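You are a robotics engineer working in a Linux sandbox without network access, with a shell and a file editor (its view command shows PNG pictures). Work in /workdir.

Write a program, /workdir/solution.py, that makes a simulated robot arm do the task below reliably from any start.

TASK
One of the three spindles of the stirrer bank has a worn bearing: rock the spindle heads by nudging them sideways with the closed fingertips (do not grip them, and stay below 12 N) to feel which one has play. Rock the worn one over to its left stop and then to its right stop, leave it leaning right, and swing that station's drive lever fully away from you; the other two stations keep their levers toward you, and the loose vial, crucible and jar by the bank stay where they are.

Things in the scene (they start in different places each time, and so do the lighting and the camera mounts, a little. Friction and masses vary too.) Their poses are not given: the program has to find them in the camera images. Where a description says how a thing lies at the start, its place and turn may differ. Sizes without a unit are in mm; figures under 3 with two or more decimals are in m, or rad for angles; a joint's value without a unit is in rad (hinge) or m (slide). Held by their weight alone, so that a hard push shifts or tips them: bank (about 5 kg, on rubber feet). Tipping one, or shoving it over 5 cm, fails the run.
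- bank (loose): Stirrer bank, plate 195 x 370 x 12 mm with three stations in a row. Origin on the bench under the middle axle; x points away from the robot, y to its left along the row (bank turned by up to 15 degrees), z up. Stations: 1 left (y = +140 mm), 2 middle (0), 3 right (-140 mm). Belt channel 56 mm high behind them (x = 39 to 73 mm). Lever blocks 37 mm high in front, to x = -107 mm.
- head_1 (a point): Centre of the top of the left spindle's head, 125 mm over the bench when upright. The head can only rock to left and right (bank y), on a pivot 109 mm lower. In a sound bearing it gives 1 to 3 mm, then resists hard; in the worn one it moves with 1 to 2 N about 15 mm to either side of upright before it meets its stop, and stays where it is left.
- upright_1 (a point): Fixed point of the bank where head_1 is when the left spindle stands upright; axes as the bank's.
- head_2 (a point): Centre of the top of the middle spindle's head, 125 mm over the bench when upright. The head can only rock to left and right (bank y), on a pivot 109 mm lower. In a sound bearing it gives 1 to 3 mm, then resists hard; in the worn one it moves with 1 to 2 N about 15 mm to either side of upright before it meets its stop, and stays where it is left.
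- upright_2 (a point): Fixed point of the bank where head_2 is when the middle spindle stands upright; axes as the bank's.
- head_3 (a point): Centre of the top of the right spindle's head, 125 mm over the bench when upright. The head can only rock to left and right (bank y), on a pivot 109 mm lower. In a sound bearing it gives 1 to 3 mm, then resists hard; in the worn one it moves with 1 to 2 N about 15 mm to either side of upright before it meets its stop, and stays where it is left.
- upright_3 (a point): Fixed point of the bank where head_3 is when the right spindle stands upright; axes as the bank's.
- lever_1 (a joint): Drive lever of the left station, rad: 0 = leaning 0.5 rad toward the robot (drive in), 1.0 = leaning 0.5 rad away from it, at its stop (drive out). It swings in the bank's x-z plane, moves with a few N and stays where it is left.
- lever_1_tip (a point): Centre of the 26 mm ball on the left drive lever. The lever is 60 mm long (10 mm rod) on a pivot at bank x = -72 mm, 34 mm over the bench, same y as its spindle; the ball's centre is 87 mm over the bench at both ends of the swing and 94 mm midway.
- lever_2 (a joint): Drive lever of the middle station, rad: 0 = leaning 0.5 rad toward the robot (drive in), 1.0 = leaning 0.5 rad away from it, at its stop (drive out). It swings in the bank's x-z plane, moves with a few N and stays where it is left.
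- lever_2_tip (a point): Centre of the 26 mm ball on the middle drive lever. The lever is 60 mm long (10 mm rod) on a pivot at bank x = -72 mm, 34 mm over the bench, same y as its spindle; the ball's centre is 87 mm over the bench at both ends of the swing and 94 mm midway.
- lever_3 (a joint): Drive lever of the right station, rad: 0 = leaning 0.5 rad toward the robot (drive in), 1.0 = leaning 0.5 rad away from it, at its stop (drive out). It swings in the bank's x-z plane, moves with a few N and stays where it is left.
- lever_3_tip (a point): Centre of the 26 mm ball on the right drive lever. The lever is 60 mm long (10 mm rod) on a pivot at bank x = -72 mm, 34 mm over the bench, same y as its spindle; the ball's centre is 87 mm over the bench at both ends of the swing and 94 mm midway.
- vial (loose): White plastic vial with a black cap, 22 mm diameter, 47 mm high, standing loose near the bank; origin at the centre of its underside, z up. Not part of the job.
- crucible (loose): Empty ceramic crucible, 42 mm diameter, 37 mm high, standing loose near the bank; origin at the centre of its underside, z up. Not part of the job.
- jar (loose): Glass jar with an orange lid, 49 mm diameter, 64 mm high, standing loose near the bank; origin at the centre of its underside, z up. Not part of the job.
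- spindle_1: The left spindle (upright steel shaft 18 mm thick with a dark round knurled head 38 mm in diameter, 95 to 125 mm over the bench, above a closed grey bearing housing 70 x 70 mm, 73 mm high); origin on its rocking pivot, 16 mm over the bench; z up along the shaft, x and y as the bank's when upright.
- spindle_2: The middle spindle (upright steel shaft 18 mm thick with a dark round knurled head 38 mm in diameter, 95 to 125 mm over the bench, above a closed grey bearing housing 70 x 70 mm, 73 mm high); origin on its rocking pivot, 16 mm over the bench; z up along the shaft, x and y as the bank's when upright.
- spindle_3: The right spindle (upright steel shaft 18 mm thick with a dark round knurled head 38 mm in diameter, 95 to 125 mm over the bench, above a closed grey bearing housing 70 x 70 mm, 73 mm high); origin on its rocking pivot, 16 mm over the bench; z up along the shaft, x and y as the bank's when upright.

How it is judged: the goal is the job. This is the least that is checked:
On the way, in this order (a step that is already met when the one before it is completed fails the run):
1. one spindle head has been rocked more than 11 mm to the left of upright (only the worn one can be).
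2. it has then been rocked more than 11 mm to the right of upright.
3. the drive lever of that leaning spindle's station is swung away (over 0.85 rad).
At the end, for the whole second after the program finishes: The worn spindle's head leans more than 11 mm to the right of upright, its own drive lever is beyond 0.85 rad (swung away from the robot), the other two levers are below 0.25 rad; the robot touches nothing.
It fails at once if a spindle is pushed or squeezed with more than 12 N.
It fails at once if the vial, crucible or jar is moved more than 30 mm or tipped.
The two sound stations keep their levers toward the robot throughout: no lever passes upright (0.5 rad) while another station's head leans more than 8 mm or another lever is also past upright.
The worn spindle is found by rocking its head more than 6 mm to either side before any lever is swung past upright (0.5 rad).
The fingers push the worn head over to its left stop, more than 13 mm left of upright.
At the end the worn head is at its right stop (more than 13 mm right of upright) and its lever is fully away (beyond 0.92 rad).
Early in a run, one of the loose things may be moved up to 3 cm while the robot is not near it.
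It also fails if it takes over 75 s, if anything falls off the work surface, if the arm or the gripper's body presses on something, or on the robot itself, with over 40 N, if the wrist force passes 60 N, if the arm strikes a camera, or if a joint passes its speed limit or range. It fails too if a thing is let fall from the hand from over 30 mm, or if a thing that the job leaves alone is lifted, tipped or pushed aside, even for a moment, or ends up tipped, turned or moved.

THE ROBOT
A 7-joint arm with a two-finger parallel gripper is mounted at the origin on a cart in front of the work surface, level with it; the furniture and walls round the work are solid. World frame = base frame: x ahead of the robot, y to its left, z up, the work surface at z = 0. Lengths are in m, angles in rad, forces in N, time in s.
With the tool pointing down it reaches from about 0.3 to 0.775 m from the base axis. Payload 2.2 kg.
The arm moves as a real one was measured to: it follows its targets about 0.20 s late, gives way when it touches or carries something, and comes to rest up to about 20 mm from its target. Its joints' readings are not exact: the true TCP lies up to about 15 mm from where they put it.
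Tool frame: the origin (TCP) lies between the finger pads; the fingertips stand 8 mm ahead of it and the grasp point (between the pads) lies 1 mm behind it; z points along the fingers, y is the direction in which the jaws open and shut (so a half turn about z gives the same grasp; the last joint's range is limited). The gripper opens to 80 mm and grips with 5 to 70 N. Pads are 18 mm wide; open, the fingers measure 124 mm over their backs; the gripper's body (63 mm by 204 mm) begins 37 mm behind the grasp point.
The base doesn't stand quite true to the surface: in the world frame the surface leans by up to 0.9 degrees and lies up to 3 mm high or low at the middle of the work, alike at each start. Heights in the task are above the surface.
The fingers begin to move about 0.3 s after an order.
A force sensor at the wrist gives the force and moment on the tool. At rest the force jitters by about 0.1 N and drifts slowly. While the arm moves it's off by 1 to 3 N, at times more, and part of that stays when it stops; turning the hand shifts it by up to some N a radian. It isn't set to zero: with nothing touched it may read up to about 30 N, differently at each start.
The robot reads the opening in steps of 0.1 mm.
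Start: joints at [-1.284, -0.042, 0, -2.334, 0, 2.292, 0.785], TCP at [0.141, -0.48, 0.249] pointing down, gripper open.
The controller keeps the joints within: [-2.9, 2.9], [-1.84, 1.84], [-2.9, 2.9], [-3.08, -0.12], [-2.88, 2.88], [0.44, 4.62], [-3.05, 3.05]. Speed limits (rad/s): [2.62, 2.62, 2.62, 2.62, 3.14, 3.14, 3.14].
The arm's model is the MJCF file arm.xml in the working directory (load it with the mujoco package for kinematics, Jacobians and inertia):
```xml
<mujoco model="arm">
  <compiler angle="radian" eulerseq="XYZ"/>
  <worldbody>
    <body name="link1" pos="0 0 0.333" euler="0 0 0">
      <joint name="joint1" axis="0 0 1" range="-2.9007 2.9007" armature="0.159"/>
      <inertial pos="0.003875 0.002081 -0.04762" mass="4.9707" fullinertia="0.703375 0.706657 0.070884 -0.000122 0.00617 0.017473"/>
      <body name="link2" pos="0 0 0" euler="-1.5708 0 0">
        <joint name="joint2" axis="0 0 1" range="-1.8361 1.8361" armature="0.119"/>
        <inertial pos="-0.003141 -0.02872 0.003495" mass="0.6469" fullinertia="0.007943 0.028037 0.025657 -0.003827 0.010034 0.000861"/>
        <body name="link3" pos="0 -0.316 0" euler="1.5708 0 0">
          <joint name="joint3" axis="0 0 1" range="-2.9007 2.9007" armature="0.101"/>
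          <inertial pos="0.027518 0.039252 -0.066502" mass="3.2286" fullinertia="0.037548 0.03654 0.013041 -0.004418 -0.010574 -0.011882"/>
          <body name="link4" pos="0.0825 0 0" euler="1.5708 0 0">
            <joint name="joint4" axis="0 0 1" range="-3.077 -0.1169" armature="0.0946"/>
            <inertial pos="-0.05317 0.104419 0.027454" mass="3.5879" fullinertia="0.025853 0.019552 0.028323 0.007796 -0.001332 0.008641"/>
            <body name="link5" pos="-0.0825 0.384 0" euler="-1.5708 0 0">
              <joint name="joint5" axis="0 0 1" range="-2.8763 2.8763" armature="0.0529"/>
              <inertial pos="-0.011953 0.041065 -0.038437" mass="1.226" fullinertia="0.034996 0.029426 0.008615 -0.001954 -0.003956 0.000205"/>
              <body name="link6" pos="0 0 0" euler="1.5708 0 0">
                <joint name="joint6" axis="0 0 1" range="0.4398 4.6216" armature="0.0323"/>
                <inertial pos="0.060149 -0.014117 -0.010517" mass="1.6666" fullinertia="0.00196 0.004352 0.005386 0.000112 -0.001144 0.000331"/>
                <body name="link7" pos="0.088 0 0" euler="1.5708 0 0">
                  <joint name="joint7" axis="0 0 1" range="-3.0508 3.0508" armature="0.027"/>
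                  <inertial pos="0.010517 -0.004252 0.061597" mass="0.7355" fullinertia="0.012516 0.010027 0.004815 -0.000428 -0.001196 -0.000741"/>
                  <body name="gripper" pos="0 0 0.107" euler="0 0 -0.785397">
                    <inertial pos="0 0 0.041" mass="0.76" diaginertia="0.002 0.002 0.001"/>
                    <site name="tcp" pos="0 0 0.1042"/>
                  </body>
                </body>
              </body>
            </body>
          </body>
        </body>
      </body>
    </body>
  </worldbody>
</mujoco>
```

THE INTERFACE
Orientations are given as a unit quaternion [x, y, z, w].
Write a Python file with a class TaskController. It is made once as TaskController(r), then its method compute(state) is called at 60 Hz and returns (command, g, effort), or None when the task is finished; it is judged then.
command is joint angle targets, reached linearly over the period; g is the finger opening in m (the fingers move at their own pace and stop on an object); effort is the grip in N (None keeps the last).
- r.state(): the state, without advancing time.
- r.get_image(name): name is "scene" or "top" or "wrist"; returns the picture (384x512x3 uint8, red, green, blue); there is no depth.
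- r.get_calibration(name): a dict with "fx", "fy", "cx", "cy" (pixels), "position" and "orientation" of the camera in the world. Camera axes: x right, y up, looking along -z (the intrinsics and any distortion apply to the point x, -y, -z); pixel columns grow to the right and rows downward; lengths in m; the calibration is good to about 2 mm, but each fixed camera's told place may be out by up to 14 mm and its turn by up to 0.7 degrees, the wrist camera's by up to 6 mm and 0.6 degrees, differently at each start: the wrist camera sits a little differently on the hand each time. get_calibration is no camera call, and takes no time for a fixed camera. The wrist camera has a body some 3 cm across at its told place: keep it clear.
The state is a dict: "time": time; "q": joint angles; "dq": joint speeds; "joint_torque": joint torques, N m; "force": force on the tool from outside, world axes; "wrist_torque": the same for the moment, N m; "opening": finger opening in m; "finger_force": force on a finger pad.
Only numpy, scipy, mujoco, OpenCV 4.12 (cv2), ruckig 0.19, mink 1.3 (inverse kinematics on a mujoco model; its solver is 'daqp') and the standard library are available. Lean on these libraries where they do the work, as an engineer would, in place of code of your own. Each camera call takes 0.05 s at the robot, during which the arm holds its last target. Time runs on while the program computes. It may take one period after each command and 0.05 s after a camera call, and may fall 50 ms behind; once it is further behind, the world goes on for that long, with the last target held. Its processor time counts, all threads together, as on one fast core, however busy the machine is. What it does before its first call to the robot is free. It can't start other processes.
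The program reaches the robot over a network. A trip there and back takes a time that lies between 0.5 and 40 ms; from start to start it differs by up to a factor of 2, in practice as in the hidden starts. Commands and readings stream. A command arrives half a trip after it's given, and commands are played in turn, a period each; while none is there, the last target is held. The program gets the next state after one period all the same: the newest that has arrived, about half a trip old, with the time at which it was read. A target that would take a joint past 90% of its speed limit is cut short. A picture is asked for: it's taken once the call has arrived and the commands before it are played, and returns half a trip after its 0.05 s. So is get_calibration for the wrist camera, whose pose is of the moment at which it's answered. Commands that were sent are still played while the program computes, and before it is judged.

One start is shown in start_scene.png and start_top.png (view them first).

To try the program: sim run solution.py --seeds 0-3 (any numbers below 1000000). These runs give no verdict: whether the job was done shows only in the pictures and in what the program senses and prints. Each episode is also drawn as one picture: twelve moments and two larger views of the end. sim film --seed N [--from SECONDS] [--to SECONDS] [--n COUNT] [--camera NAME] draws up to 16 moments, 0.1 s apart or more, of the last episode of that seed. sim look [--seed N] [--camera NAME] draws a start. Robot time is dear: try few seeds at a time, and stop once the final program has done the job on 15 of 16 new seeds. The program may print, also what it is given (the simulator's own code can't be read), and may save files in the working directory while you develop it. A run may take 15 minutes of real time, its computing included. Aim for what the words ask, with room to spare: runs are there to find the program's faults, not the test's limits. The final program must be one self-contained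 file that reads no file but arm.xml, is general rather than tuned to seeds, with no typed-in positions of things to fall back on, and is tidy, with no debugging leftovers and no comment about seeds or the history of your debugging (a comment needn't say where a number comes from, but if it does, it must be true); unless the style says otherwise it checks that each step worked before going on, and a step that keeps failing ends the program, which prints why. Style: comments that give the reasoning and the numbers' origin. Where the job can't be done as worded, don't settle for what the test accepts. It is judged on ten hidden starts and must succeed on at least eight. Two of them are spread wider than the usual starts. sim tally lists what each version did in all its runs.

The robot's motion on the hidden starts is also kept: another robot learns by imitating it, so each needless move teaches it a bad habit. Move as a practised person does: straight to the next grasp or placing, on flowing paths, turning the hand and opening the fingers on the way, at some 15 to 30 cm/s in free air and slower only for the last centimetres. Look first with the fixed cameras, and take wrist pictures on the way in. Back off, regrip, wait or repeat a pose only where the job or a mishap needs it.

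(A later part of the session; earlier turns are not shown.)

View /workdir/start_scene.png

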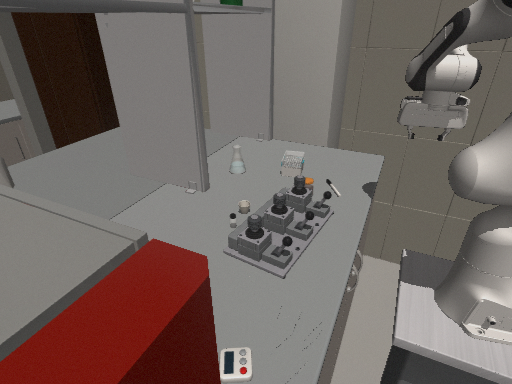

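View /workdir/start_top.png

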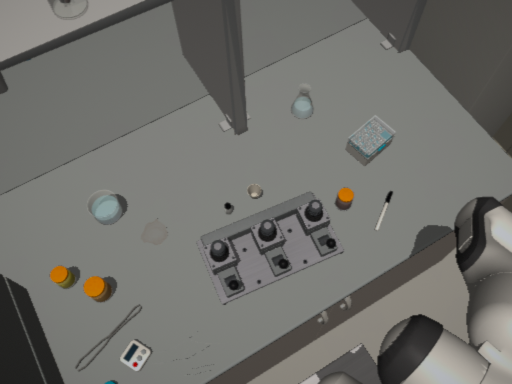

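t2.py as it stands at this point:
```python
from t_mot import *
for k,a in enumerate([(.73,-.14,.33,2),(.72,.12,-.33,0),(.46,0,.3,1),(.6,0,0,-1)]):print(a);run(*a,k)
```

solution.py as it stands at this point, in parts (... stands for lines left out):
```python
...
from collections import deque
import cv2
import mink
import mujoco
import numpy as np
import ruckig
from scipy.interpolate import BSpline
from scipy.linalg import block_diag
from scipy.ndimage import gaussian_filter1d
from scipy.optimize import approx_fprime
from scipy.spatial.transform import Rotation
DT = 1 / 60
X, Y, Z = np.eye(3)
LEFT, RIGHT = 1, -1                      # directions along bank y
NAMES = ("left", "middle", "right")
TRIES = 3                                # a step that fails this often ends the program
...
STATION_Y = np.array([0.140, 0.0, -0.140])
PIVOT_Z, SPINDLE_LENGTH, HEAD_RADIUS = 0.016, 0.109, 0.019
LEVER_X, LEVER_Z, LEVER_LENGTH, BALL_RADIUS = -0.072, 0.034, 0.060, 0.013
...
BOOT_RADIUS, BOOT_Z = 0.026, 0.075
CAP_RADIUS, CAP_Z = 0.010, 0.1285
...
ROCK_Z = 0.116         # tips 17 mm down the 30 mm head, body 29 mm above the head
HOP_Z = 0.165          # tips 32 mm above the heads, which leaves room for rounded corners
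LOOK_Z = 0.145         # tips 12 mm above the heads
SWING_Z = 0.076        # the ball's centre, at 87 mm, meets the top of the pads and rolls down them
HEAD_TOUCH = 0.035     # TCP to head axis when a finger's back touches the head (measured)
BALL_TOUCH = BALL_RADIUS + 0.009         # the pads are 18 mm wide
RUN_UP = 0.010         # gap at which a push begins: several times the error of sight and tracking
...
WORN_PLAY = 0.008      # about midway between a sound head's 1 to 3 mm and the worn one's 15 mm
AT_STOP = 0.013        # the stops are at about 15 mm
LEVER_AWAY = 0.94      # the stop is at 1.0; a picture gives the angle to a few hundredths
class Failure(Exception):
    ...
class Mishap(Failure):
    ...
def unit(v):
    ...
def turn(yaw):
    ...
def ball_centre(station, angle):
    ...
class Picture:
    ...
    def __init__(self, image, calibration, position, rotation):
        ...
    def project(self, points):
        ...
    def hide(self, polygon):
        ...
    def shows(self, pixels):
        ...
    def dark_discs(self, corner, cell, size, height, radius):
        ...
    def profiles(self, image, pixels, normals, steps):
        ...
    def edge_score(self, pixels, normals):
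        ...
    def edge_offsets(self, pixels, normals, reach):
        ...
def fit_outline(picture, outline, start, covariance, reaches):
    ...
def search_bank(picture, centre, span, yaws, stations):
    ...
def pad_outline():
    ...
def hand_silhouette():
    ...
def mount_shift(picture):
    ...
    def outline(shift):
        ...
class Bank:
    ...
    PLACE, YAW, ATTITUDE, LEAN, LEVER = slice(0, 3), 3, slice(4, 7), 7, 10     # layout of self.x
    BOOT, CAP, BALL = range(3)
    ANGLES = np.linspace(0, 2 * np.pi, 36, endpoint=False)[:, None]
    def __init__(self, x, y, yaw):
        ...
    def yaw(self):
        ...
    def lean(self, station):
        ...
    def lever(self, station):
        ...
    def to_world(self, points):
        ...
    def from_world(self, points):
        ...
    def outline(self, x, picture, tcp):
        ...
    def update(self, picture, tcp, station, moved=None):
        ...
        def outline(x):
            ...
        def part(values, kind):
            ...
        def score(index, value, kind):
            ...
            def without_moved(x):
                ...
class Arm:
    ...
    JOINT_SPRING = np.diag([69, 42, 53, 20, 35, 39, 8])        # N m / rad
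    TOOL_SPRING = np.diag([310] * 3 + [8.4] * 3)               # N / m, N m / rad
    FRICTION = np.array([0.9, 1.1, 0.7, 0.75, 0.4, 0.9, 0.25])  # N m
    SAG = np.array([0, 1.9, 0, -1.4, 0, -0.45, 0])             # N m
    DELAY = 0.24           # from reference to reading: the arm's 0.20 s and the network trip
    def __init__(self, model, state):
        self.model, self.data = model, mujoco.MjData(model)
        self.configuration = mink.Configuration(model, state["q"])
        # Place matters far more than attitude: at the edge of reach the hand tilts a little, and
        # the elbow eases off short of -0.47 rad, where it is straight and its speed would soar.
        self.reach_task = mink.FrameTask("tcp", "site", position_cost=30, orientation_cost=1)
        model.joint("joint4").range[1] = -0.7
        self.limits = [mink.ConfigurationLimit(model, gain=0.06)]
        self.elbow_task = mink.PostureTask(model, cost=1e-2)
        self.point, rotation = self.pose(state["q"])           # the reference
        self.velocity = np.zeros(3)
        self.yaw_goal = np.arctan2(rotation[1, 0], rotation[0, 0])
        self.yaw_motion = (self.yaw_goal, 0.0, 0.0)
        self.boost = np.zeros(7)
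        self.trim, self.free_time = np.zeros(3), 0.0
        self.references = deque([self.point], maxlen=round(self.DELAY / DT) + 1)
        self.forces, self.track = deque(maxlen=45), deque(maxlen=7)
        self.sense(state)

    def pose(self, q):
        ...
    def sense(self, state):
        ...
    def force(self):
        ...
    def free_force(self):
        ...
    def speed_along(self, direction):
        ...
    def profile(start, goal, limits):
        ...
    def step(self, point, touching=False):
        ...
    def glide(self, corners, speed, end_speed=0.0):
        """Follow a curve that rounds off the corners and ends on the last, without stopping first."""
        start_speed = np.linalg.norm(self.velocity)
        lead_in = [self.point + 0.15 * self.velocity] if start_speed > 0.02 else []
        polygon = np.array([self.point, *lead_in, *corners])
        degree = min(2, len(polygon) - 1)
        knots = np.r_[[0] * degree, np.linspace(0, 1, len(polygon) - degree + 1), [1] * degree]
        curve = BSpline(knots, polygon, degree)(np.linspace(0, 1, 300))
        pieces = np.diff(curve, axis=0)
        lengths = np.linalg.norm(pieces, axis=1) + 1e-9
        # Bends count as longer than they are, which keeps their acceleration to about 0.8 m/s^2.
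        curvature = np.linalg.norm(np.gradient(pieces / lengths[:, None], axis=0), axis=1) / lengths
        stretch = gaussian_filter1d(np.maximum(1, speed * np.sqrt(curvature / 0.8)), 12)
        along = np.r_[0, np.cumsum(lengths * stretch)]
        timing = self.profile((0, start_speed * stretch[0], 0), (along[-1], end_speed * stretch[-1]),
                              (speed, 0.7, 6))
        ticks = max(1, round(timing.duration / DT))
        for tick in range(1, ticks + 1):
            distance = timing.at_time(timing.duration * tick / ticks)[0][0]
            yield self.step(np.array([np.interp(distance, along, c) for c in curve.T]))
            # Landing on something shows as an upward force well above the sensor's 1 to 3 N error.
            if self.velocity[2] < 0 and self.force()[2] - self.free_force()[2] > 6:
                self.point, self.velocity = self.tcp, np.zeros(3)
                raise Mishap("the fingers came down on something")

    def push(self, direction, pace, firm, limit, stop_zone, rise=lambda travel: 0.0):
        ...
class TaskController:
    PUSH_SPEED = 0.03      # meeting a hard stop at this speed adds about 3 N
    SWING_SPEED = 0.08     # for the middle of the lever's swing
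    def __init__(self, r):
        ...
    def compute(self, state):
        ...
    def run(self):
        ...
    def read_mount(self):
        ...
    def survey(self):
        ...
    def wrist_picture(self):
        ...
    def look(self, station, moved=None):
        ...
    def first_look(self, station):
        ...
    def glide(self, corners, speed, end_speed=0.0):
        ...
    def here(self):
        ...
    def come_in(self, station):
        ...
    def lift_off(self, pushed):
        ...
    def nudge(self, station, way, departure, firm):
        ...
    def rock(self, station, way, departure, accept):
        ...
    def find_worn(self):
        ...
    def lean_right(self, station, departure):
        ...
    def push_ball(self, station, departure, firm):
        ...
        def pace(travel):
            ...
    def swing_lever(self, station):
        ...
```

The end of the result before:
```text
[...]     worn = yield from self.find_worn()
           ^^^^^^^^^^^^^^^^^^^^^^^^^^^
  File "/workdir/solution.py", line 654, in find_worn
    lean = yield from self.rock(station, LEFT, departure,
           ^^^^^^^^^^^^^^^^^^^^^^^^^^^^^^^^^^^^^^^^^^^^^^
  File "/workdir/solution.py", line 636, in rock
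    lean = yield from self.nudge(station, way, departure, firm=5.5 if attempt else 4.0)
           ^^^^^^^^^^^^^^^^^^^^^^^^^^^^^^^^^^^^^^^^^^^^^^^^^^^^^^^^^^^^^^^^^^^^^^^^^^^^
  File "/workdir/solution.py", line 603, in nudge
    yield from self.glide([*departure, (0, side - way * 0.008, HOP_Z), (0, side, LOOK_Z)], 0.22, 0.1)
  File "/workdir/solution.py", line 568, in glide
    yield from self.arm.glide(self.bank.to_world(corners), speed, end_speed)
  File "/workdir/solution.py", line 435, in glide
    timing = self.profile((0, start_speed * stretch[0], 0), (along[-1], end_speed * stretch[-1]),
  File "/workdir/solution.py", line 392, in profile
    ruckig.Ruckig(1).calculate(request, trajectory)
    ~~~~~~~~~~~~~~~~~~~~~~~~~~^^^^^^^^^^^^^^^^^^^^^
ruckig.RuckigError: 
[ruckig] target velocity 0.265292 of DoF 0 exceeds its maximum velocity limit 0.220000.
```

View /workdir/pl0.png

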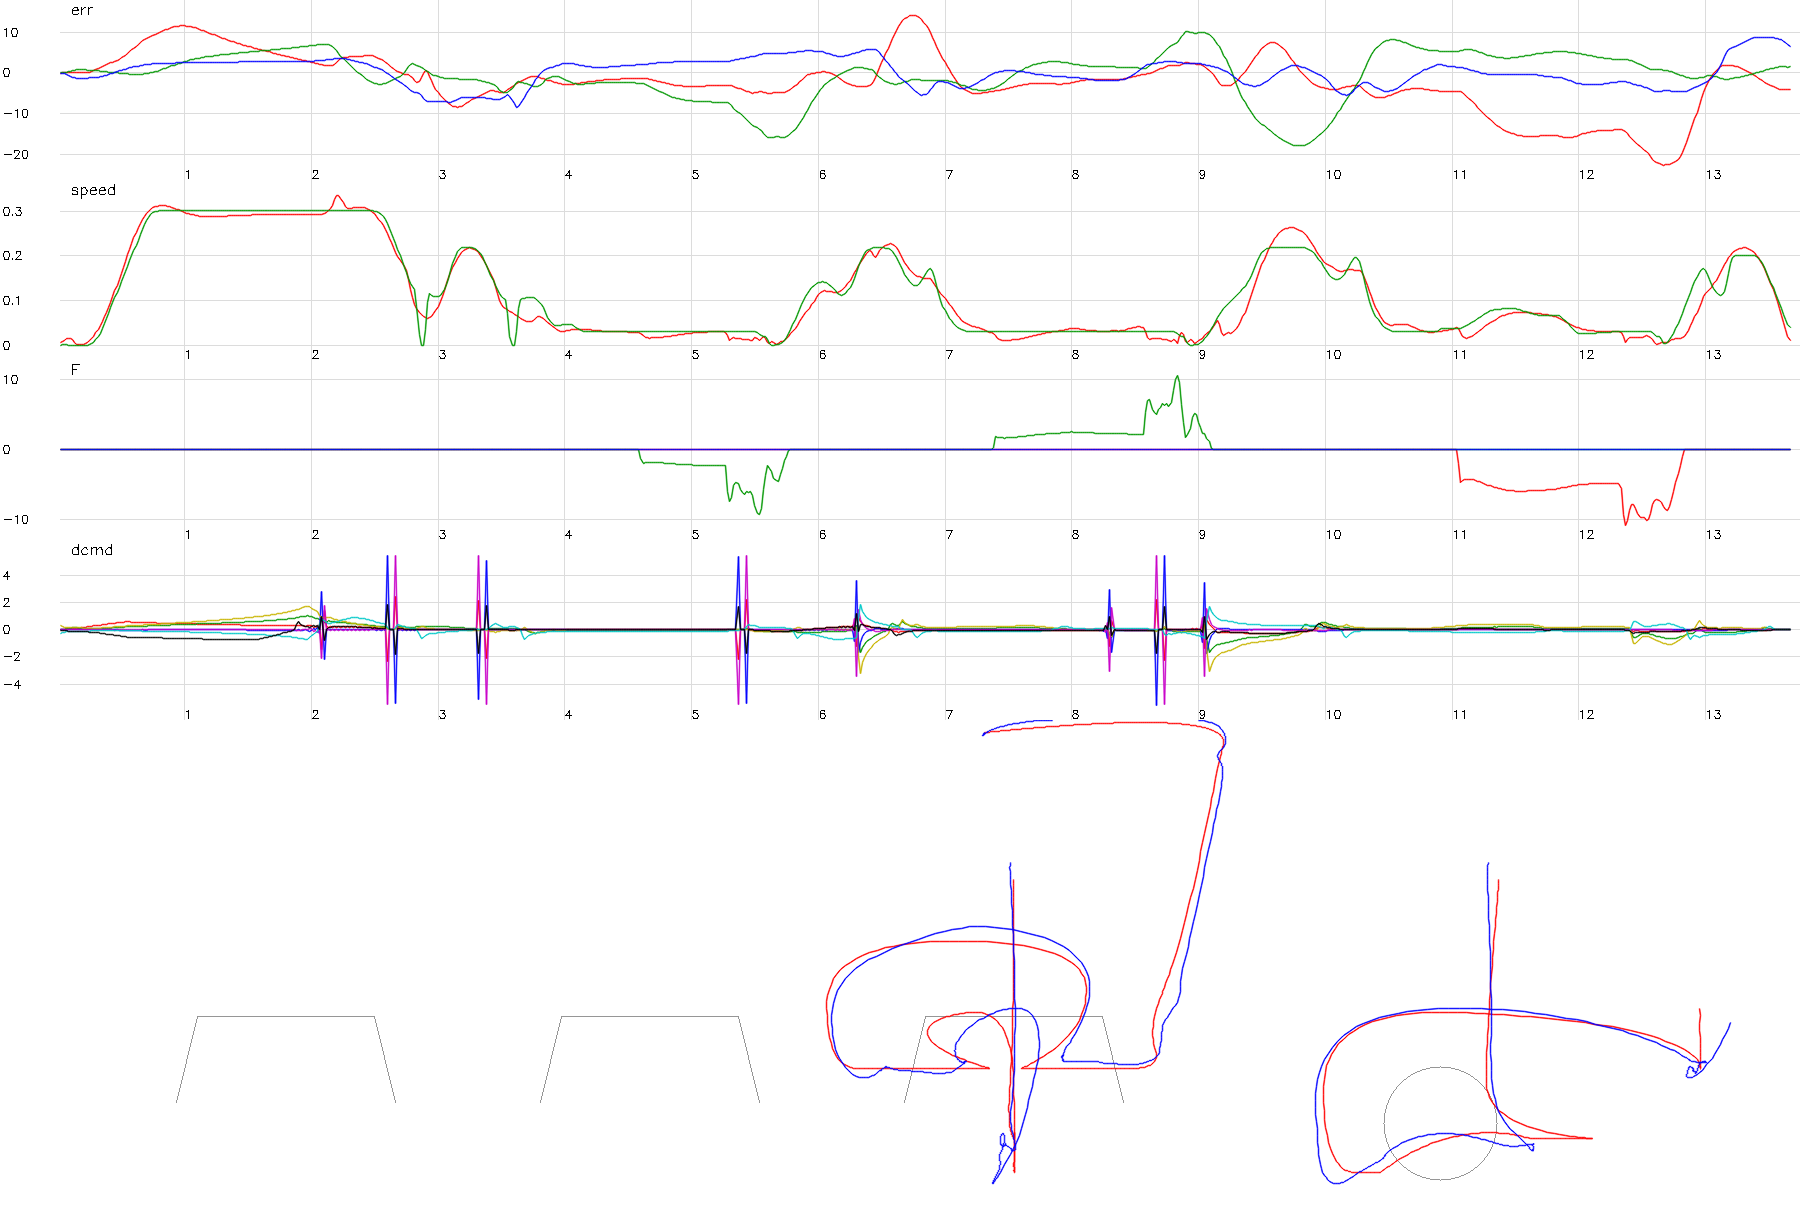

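```bash
cd /workdir; python - <<'E'
s=open('solution.py').read()
def rep(a,b):
    global s
    assert s.count(a)==1,a
    s=s.replace(a,b)
rep("mink.PostureTask(model, cost=1e-2)","mink.PostureTask(model, cost=0.4)    # also damps the spare seventh axis")
rep('''        timing = self.profile((0, start_speed * stretch[0], 0), (along[-1], end_speed * stretch[-1]),
                              (speed, 0.7, 6))''','''        first, last = np.minimum([start_speed * stretch[0], end_speed * stretch[-1]], speed)
        timing = self.profile((0, first, 0), (along[-1], last), (speed, 0.7, 6))''')
open('solution.py','w').write(s)
E
python t2.py | tail -7; python -c "
import cv2,numpy as np
cv2.imwrite('z.png',np.vstack([cv2.imread('pl0.png')[:720],cv2.imread('pl2.png')[540:720],cv2.imread('pl3.png')[360:]]))"; cat solution.py | sed -n '330,$p'
```

View /workdir/z.png

```text
(0.6, 0, 0, -1)
The right head, pushed left: felt at 2.5 mm, seen at 2.0 mm.
The middle head, pushed left: felt at 2.1 mm, seen at 2.0 mm.
The left head, pushed left: felt at 2.6 mm, seen at 2.0 mm.
The middle head, pushed left: felt at 1.5 mm, seen at 2.0 mm.
The right head, pushed left: felt at 1.9 mm, seen at 2.0 mm.
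Giving up: none of the spindles has play.

# ------------------------------------------------------------------------------------ moving

class Arm:
    """Makes the downward-pointing hand follow a Cartesian reference, and reads its senses."""

    # The arm's springs and friction, fitted to a log of its motion. Uncompensated they let the TCP
    # sag and stick by about 6 mm, too much for meeting a round head with an 18 mm wide finger.
    JOINT_SPRING = np.diag([69, 42, 53, 20, 35, 39, 8])        # N m / rad
    TOOL_SPRING = np.diag([310] * 3 + [8.4] * 3)               # N / m, N m / rad
    FRICTION = np.array([0.9, 1.1, 0.7, 0.75, 0.4, 0.9, 0.25])  # N m
    SAG = np.array([0, 1.9, 0, -1.4, 0, -0.45, 0])             # N m
    DELAY = 0.24           # from reference to reading: the arm's 0.20 s and the network trip

    def __init__(self, model, state):
        self.model, self.data = model, mujoco.MjData(model)
        self.configuration = mink.Configuration(model, state["q"])
        # Place matters far more than attitude: at the edge of reach the hand tilts a little, and
        # the elbow eases off short of -0.47 rad, where it is straight and its speed would soar.
        self.reach_task = mink.FrameTask("tcp", "site", position_cost=30, orientation_cost=1)
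        model.joint("joint4").range[1] = -0.7
        self.limits = [mink.ConfigurationLimit(model, gain=0.06)]
        self.elbow_task = mink.PostureTask(model, cost=0.4)    # also damps the spare seventh axis
        self.point, rotation = self.pose(state["q"])           # the reference
        self.velocity = np.zeros(3)
        self.yaw_goal = np.arctan2(rotation[1, 0], rotation[0, 0])
        self.yaw_motion = (self.yaw_goal, 0.0, 0.0)
        self.boost = np.zeros(7)
        self.trim, self.free_time = np.zeros(3), 0.0
        self.references = deque([self.point], maxlen=round(self.DELAY / DT) + 1)
        self.forces, self.track = deque(maxlen=45), deque(maxlen=7)
        self.sense(state)

    def pose(self, q):
        self.data.qpos[:] = q
        mujoco.mj_kinematics(self.model, self.data)
        site = self.data.site("tcp")
        return site.xpos.copy(), site.xmat.reshape(3, 3).copy()

    def sense(self, state):
        self.state = state
        self.tcp = self.pose(state["q"])[0]
        self.track.append(self.tcp)
        self.forces.append(np.array(state["force"]))

    def force(self):
        return np.mean(list(self.forces)[-3:], axis=0)

    def free_force(self):
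        """The sensor's reading with nothing touched: the median of the last 0.75 s in free air."""
        return np.median(self.forces, axis=0)

    def speed_along(self, direction):
        return (self.track[-1] - self.track[0]) @ direction / (DT * (self.track.maxlen - 1))

    @staticmethod
    def profile(start, goal, limits):
        """Jerk-limited move of one coordinate from (place, speed, acceleration) to (place, speed)."""
        request, trajectory = ruckig.InputParameter(1), ruckig.Trajectory(1)
        request.current_position, request.current_velocity, request.current_acceleration = ([v] for v in start)
        request.target_position, request.target_velocity = ([v] for v in goal)
        request.max_velocity, request.max_acceleration, request.max_jerk = ([v] for v in limits)
        ruckig.Ruckig(1).calculate(request, trajectory)
        return trajectory

    def step(self, point, touching=False):
        """Joint targets that take the reference to `point` in one period, turning on the way."""
        self.velocity, self.point = (point - self.point) / DT, point
        swing = self.profile(self.yaw_motion, (self.yaw_goal, 0), (1.1, 2.5, 15))
        self.yaw_motion = tuple(v[0] for v in swing.at_time(DT))
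        # What the model misses is trimmed out, but not while the arm is sprung against something
        # or for the 0.7 s it takes to come away: that would build up force.
        self.references.append(point)
        self.free_time = 0.0 if touching else self.free_time + DT
        if self.free_time > 0.7:
            self.trim = np.clip(self.trim + 0.7 * DT * (self.references[0] - self.tcp), -0.015, 0.015)

        down = mink.SO3.from_rpy_radians(np.pi, 0, self.yaw_motion[0])
        self.reach_task.set_target(mink.SE3.from_rotation_and_translation(down, point + self.trim))
        before = self.configuration.q
        self.elbow_task.set_target(before * [1, 1, 0, 1, 1, 1, 1])      # keeps the elbow upright
        dq = mink.solve_ik(self.configuration, [self.reach_task, self.elbow_task], DT, "daqp",
                           damping=1e-6, limits=self.limits)
        self.configuration.integrate_inplace(dq, DT)

        jacobian = self.configuration.get_frame_jacobian("tcp", "site")
        spring = self.JOINT_SPRING + jacobian.T @ self.TOOL_SPRING @ jacobian
        boost = np.linalg.solve(spring, self.FRICTION * np.tanh(dq / 0.02) - self.SAG)
        self.boost += 0.4 * (boost - self.boost)     # smoothed, as friction flips at every reversal
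        return self.configuration.q + self.boost

    def glide(self, corners, speed, end_speed=0.0):
        """Follow a curve that rounds off the corners and ends on the last, without stopping first."""
        start_speed = np.linalg.norm(self.velocity)
        lead_in = [self.point + 0.15 * self.velocity] if start_speed > 0.02 else []
        polygon = np.array([self.point, *lead_in, *corners])
        degree = min(2, len(polygon) - 1)
        knots = np.r_[[0] * degree, np.linspace(0, 1, len(polygon) - degree + 1), [1] * degree]
        curve = BSpline(knots, polygon, degree)(np.linspace(0, 1, 300))
        pieces = np.diff(curve, axis=0)
        lengths = np.linalg.norm(pieces, axis=1) + 1e-9
        # Bends count as longer than they are, which keeps their acceleration to about 0.8 m/s^2.
        curvature = np.linalg.norm(np.gradient(pieces / lengths[:, None], axis=0), axis=1) / lengths
        stretch = gaussian_filter1d(np.maximum(1, speed * np.sqrt(curvature / 0.8)), 12)
        along = np.r_[0, np.cumsum(lengths * stretch)]
        first, last = np.minimum([start_speed * stretch[0], end_speed * stretch[-1]], speed)
        timing = self.profile((0, first, 0), (along[-1], last), (speed, 0.7, 6))
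        ticks = max(1, round(timing.duration / DT))
        for tick in range(1, ticks + 1):
            distance = timing.at_time(timing.duration * tick / ticks)[0][0]
            yield self.step(np.array([np.interp(distance, along, c) for c in curve.T]))
            # Landing on something shows as an upward force well above the sensor's 1 to 3 N error.
            if self.velocity[2] < 0 and self.force()[2] - self.free_force()[2] > 6:
                self.point, self.velocity = self.tcp, np.zeros(3)
                raise Mishap("the fingers came down on something")

    def push(self, direction, pace, firm, limit, stop_zone, rise=lambda travel: 0.0):
        """Push until something resists with `firm` and holds the hand still; False if nothing does.

        pace and rise give speed and height against the travel so far. The stop is expected
        between the two travels of `stop_zone`. The arm is a spring of about 0.55 N/mm, so at
        30 mm/s the force grows by under 2 N before a halt takes effect. `limit`, on the whole
        force, is the backstop.
        """
        zero, start, resisted = self.free_force(), self.point, False
        speed, advance = max(self.velocity @ direction, 0), 0.0
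        while advance < stop_zone[1] + 0.06:         # by then the spring alone is far over `limit`
            force, travel = self.force() - zero, (self.tcp - start) @ direction
            resistance = -force @ direction
            held = resistance > firm and self.speed_along(direction) < 0.006 and travel > stop_zone[0]
            resisted = held or np.linalg.norm(force) > limit
            if resisted or travel > stop_zone[1]:
                break
            wanted = pace(travel) * np.interp(resistance, [0.7 * firm, firm], [1, 0.6])
            speed += np.clip(wanted - speed, -0.3 * DT, 0.3 * DT)
            advance += speed * DT
            yield self.step(start + advance * direction + rise(advance) * Z, touching=True)
        self.velocity = np.zeros(3)
        return resisted


# ----------------------------------------------------------------------------------- the job

class TaskController:
    PUSH_SPEED = 0.03      # meeting a hard stop at this speed adds about 3 N
    SWING_SPEED = 0.08     # for the middle of the lever's swing

    def __init__(self, r):
        model = mujoco.MjModel.from_xml_path("arm.xml")
        self.robot = r
        self.arm = Arm(model, r.state())
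        self.bank = None
        self.station = None                          # the one the hand is working at
        self.script = self.run()

    def compute(self, state):
        self.arm.sense(state)
        try:
            command = next(self.script, None)
        except Failure as failure:
            print(f"Giving up: {failure}.")
            return None
        # The fingers shut on the way to the bank and stay shut.
        return None if command is None else (command, 0.0, 20.0)

    def run(self):
        self.read_mount()
        self.survey()
        yield from self.come_in(2)
        worn = yield from self.find_worn()
        yield from self.lean_right(worn, self.lift_off(Y))
        yield from self.swing_lever(worn)
        # With the hand clear, make sure that the head has stayed over.
        if self.look(worn, Bank.CAP) and -self.bank.lean(worn) < AT_STOP:
            yield from self.lean_right(worn, [])
            yield from self.glide(self.lift_off(-Y), 0.2)
        print(f"Done: the {NAMES[worn]} spindle is worn. It leans {-1000 * self.bank.lean(worn):.1f} mm "
              f"to the right and its lever is at {self.bank.lever(worn):.2f} rad.")

    # Looking

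    def read_mount(self):
        """Note the wrist camera's told pose on the hand, while the arm is still at rest."""
        self.lens = self.robot.get_calibration("wrist")
        tcp, hand = self.arm.pose(self.arm.state["q"])
        self.mount_place = (self.lens["position"] - tcp) @ hand
        self.mount_turn = hand.T @ Rotation.from_quat(self.lens["orientation"]).as_matrix()
        self.mount_checked = False

    def survey(self):
        """Place the bank roughly, anywhere in the arm's reach ahead and turned up to 30 degrees."""
        for camera in ("top", "scene") * TRIES:      # the top camera has the clearer view
            told = self.robot.get_calibration(camera)
            picture = Picture(self.robot.get_image(camera), told, np.array(told["position"]),
                              Rotation.from_quat(told["orientation"]).as_matrix())
            score, *pose = search_bank(picture, np.array([0.58, 0.0]), 0.28,
                                       np.radians(np.arange(-30, 31, 2)), range(3))
            if score > 0.7:
                self.bank = Bank(*pose)
                self.arm.yaw_goal = self.bank.yaw
                return
        raise Failure("neither fixed camera shows the bank")

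    def wrist_picture(self):
        """A wrist picture, posed for the moment of exposure, and the TCP at that moment."""
        before = self.robot.state()
        image = self.robot.get_image("wrist")
        after = self.robot.state()
        # The exposure is at the start of the call's 0.05 s.
        share = np.clip(1 - 0.05 / max(after["time"] - before["time"], 1e-3), 0, 1)
        tcp, hand = self.arm.pose(before["q"] + share * (after["q"] - before["q"]))
        if not self.mount_checked and after["opening"] < 0.001:
            shift = mount_shift(Picture(image, self.lens, self.mount_place, self.mount_turn))
            if shift is not None:
                self.mount_place, self.mount_checked = self.mount_place + shift, True
        picture = Picture(image, self.lens, tcp + hand @ self.mount_place, hand @ self.mount_turn)
        picture.hide(tcp + hand_silhouette() @ hand.T)
        return picture, tcp

    def look(self, station, moved=None):
        seen = self.bank.update(*self.wrist_picture(), station, moved)
        self.arm.yaw_goal = self.bank.yaw
        return seen

    def first_look(self, station):
        """Find the station afresh: the fixed cameras err by 3 cm and the bank may move 3 cm more."""
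        picture, tcp = self.wrist_picture()
        _, *pose = search_bank(picture, self.bank.x[:2], 0.066,
                               self.bank.yaw + np.radians([-3, 0, 3]), [station])
        bank = Bank(*pose)
        if not bank.update(picture, tcp, station):
            return False
        self.bank, self.arm.yaw_goal = bank, bank.yaw
        return True

    # Moving about the bank

    def glide(self, corners, speed, end_speed=0.0):
        yield from self.arm.glide(self.bank.to_world(corners), speed, end_speed)

    def here(self):
        return self.bank.from_world(self.arm.tcp)

    def come_in(self, station):
        """Fly in over a station and, in passing, find it in a wrist picture."""
        y = STATION_Y[station]
        for attempt in range(TRIES):
            # The hand trails by about 45 mm, so the picture is taken 60 mm short of the head. From
            # there boot and ball are both in view even if the survey is 50 mm out.
            z = 0.24 + 0.04 * attempt
            yield from self.glide([(-0.08, y - 0.06, z + 0.015), (-0.015, y - 0.055, z)], 0.3, 0.12)
            if self.first_look(station):
                return
            yield from self.glide([(-0.2, y - 0.1, 0.28)], 0.2)
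            self.survey()
        raise Failure(f"the wrist camera cannot make out the {NAMES[station]} station")

    def lift_off(self, pushed):
        """Corners that take the fingers back off what they pushed in that direction, and up."""
        back = self.here() - 0.009 * pushed
        return [back + 0.008 * Z, (back[0], back[1], HOP_Z)]

    # Working the spindles

    def nudge(self, station, way, departure, firm):
        """Hop to a head's side and push it `way` until it resists; return how far it then leans."""
        y = STATION_Y[station]
        start = y + self.bank.lean(station) - way * (HEAD_TOUCH + RUN_UP)
        side = start - way * 0.012
        corners = [*departure, (0, side, HOP_Z)]
        if station != self.station:
            # A small error in the bank's turn adds up to millimetres from one station to the
            # next, so look at a new one in passing, while the tips are still above its head.
            yield from self.glide([*departure, (0, side - way * 0.008, HOP_Z), (0, side, LOOK_Z)], 0.22, 0.1)
            if not self.look(station):
                self.arm.velocity = np.zeros(3)
                raise Mishap("it is not where it was expected")
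            self.station, corners = station, []
        yield from self.glide([*corners, (0, side, ROCK_Z), (0, start, ROCK_Z)], 0.22, self.PUSH_SPEED)

        # The push may go on until the head would lean 25 mm, 10 mm past the worn one's stop.
        # The 9 N backstop leaves room for the force to grow, while halting, to less than 12 N.
        farthest = way * (y - start) - HEAD_TOUCH + 0.025
        resisted = yield from self.arm.push(way * turn(self.bank.yaw) @ Y, lambda travel: self.PUSH_SPEED,
                                            firm, limit=9, stop_zone=(-np.inf, farthest))
        if not resisted:
            raise Mishap("the fingers met no resistance")

        # The fingers' travel gives the lean. A picture checks it where it can, since fingers that
        # slid round the head would also seem to have met play.
        seen = self.look(station, Bank.CAP)
        felt = way * (self.here()[1] - y) + HEAD_TOUCH
        if not seen:
            self.bank.x[Bank.LEAN + station] = way * felt
        lean = way * self.bank.lean(station)
        print(f"The {NAMES[station]} head, pushed {'left' if way == LEFT else 'right'}: felt at "
              f"{1000 * felt:.1f} mm, " + (f"seen at {1000 * lean:.1f} mm." if seen else "not seen."))
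        if abs(felt - lean) > 0.006:
            raise Mishap("feel and sight disagree")
        return max(felt, lean)

    def rock(self, station, way, departure, accept):
        """Nudge a head until the lean it reaches passes `accept`; return that lean."""
        for attempt in range(TRIES):
            try:
                # 4 N is twice what moves the worn head; a repeat presses a little harder.
                lean = yield from self.nudge(station, way, departure, firm=5.5 if attempt else 4.0)
                if accept(lean):
                    return lean
                raise Mishap("it stuck short of its stop")
            except Mishap as mishap:
                print(f"At the {NAMES[station]} head: {mishap}.")
            # Rise clear and take stock; if the station has shifted, find it afresh.
            yield from self.glide([*self.lift_off(way * Y), (0, STATION_Y[station] - way * 0.065, 0.185)], 0.15)
            if not self.look(station, Bank.CAP):
                yield from self.come_in(station)
                self.look(station, Bank.CAP)
            departure = []
        raise Failure(f"{TRIES} tries at rocking the {NAMES[station]} head went wrong")

    def find_worn(self):
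        """Push the heads left, right one first, until one gives way; that one is left on its stop."""
        departure = []
        for station in (2, 1, 0, 1, 2):              # back along the row if none had play
            lean = yield from self.rock(station, LEFT, departure,
                                        lambda lean: not WORN_PLAY < lean < AT_STOP)
            if lean >= AT_STOP:
                return station
            departure = self.lift_off(Y)
        raise Failure("none of the spindles has play")

    def lean_right(self, station, departure):
        yield from self.rock(station, RIGHT, departure, lambda lean: lean >= AT_STOP)

    # Working the lever

    def push_ball(self, station, departure, firm):
        """Come down behind the lever's ball and push it to its stop; return the angle felt there."""
        y = STATION_Y[station]
        angles = np.linspace(min(self.bank.lever(station), 0.9), 1.0, 20)
        balls = ball_centre(np.full(20, station), angles)
        start = balls[0, 0] - BALL_TOUCH - RUN_UP
        travels = balls[:, 0] - BALL_TOUCH - start
        # The ball turns with its lever, and the pads grip too well to slide on it. The hand rises
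        # with the ball's near side, 13 mm in all, so that the ball simply rolls on the pads.
        heights = SWING_Z + balls[:, 2] - ball_centre(station, 0.0)[2] + BALL_RADIUS * angles

        def pace(travel):
            """Slow to meet the ball and again for the stop, early by the 19 mm that the hand trails."""
            return np.interp(min(travel - travels[0] + 0.006, travels[-1] - 0.024 - travel), [0, 0.008],
                             [self.PUSH_SPEED, self.SWING_SPEED])

        behind = start - 0.012
        yield from self.glide([*departure, (behind, y, 0.14), (behind, y, heights[0]), (start, y, heights[0])],
                              0.22, self.PUSH_SPEED)
        resisted = yield from self.arm.push(turn(self.bank.yaw) @ X, pace, firm, limit=20,
                                            stop_zone=(travels[-1] - 0.01, travels[-1] + 0.012),
                                            rise=lambda travel: np.interp(travel, travels, heights - heights[0]))
        if not resisted:
            raise Mishap("the fingers met no stop")
        return np.interp(self.here()[0] - start, travels, angles)

    def swing_lever(self, station):
        """Curve round from the head to the lever, push it to its stop, rise clear and check."""
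        y = STATION_Y[station]
        end = ball_centre(station, 1.0)[0] - BALL_TOUCH
        # Leave the head sideways, then pass the ball with the fingertips some 25 mm above it.
        departure = [self.here() + (0, 0.012, 0.004), (-0.04, y + 0.035, 0.135)]
        for attempt in range(TRIES):
            try:
                # The lever moves with a few N; 7 N marks its stop and is far from shifting 5 kg.
                felt = yield from self.push_ball(station, departure, firm=7 + 3 * attempt)
            except Mishap as mishap:
                print(f"At the {NAMES[station]} lever: {mishap}.")
                felt = self.bank.lever(station)
            # From 0.19 m up the wrist camera sees the ball clear of both fingers and head.
            back = self.here() + (-0.018, 0, 0.006)
            yield from self.glide([back, (back[0], y, 0.13), (end - 0.012, y, 0.19)], 0.2)
            seen = self.look(station, Bank.BALL)
            if not seen:
                self.bank.x[Bank.LEVER + station] = felt
            print(f"The {NAMES[station]} lever: felt at {felt:.2f} rad, "
                  + (f"seen at {self.bank.lever(station):.2f} rad." if seen else "not seen."))
            if self.bank.lever(station) > LEVER_AWAY:
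                return
            departure = []
        raise Failure(f"the {NAMES[station]} lever does not reach its stop")
```

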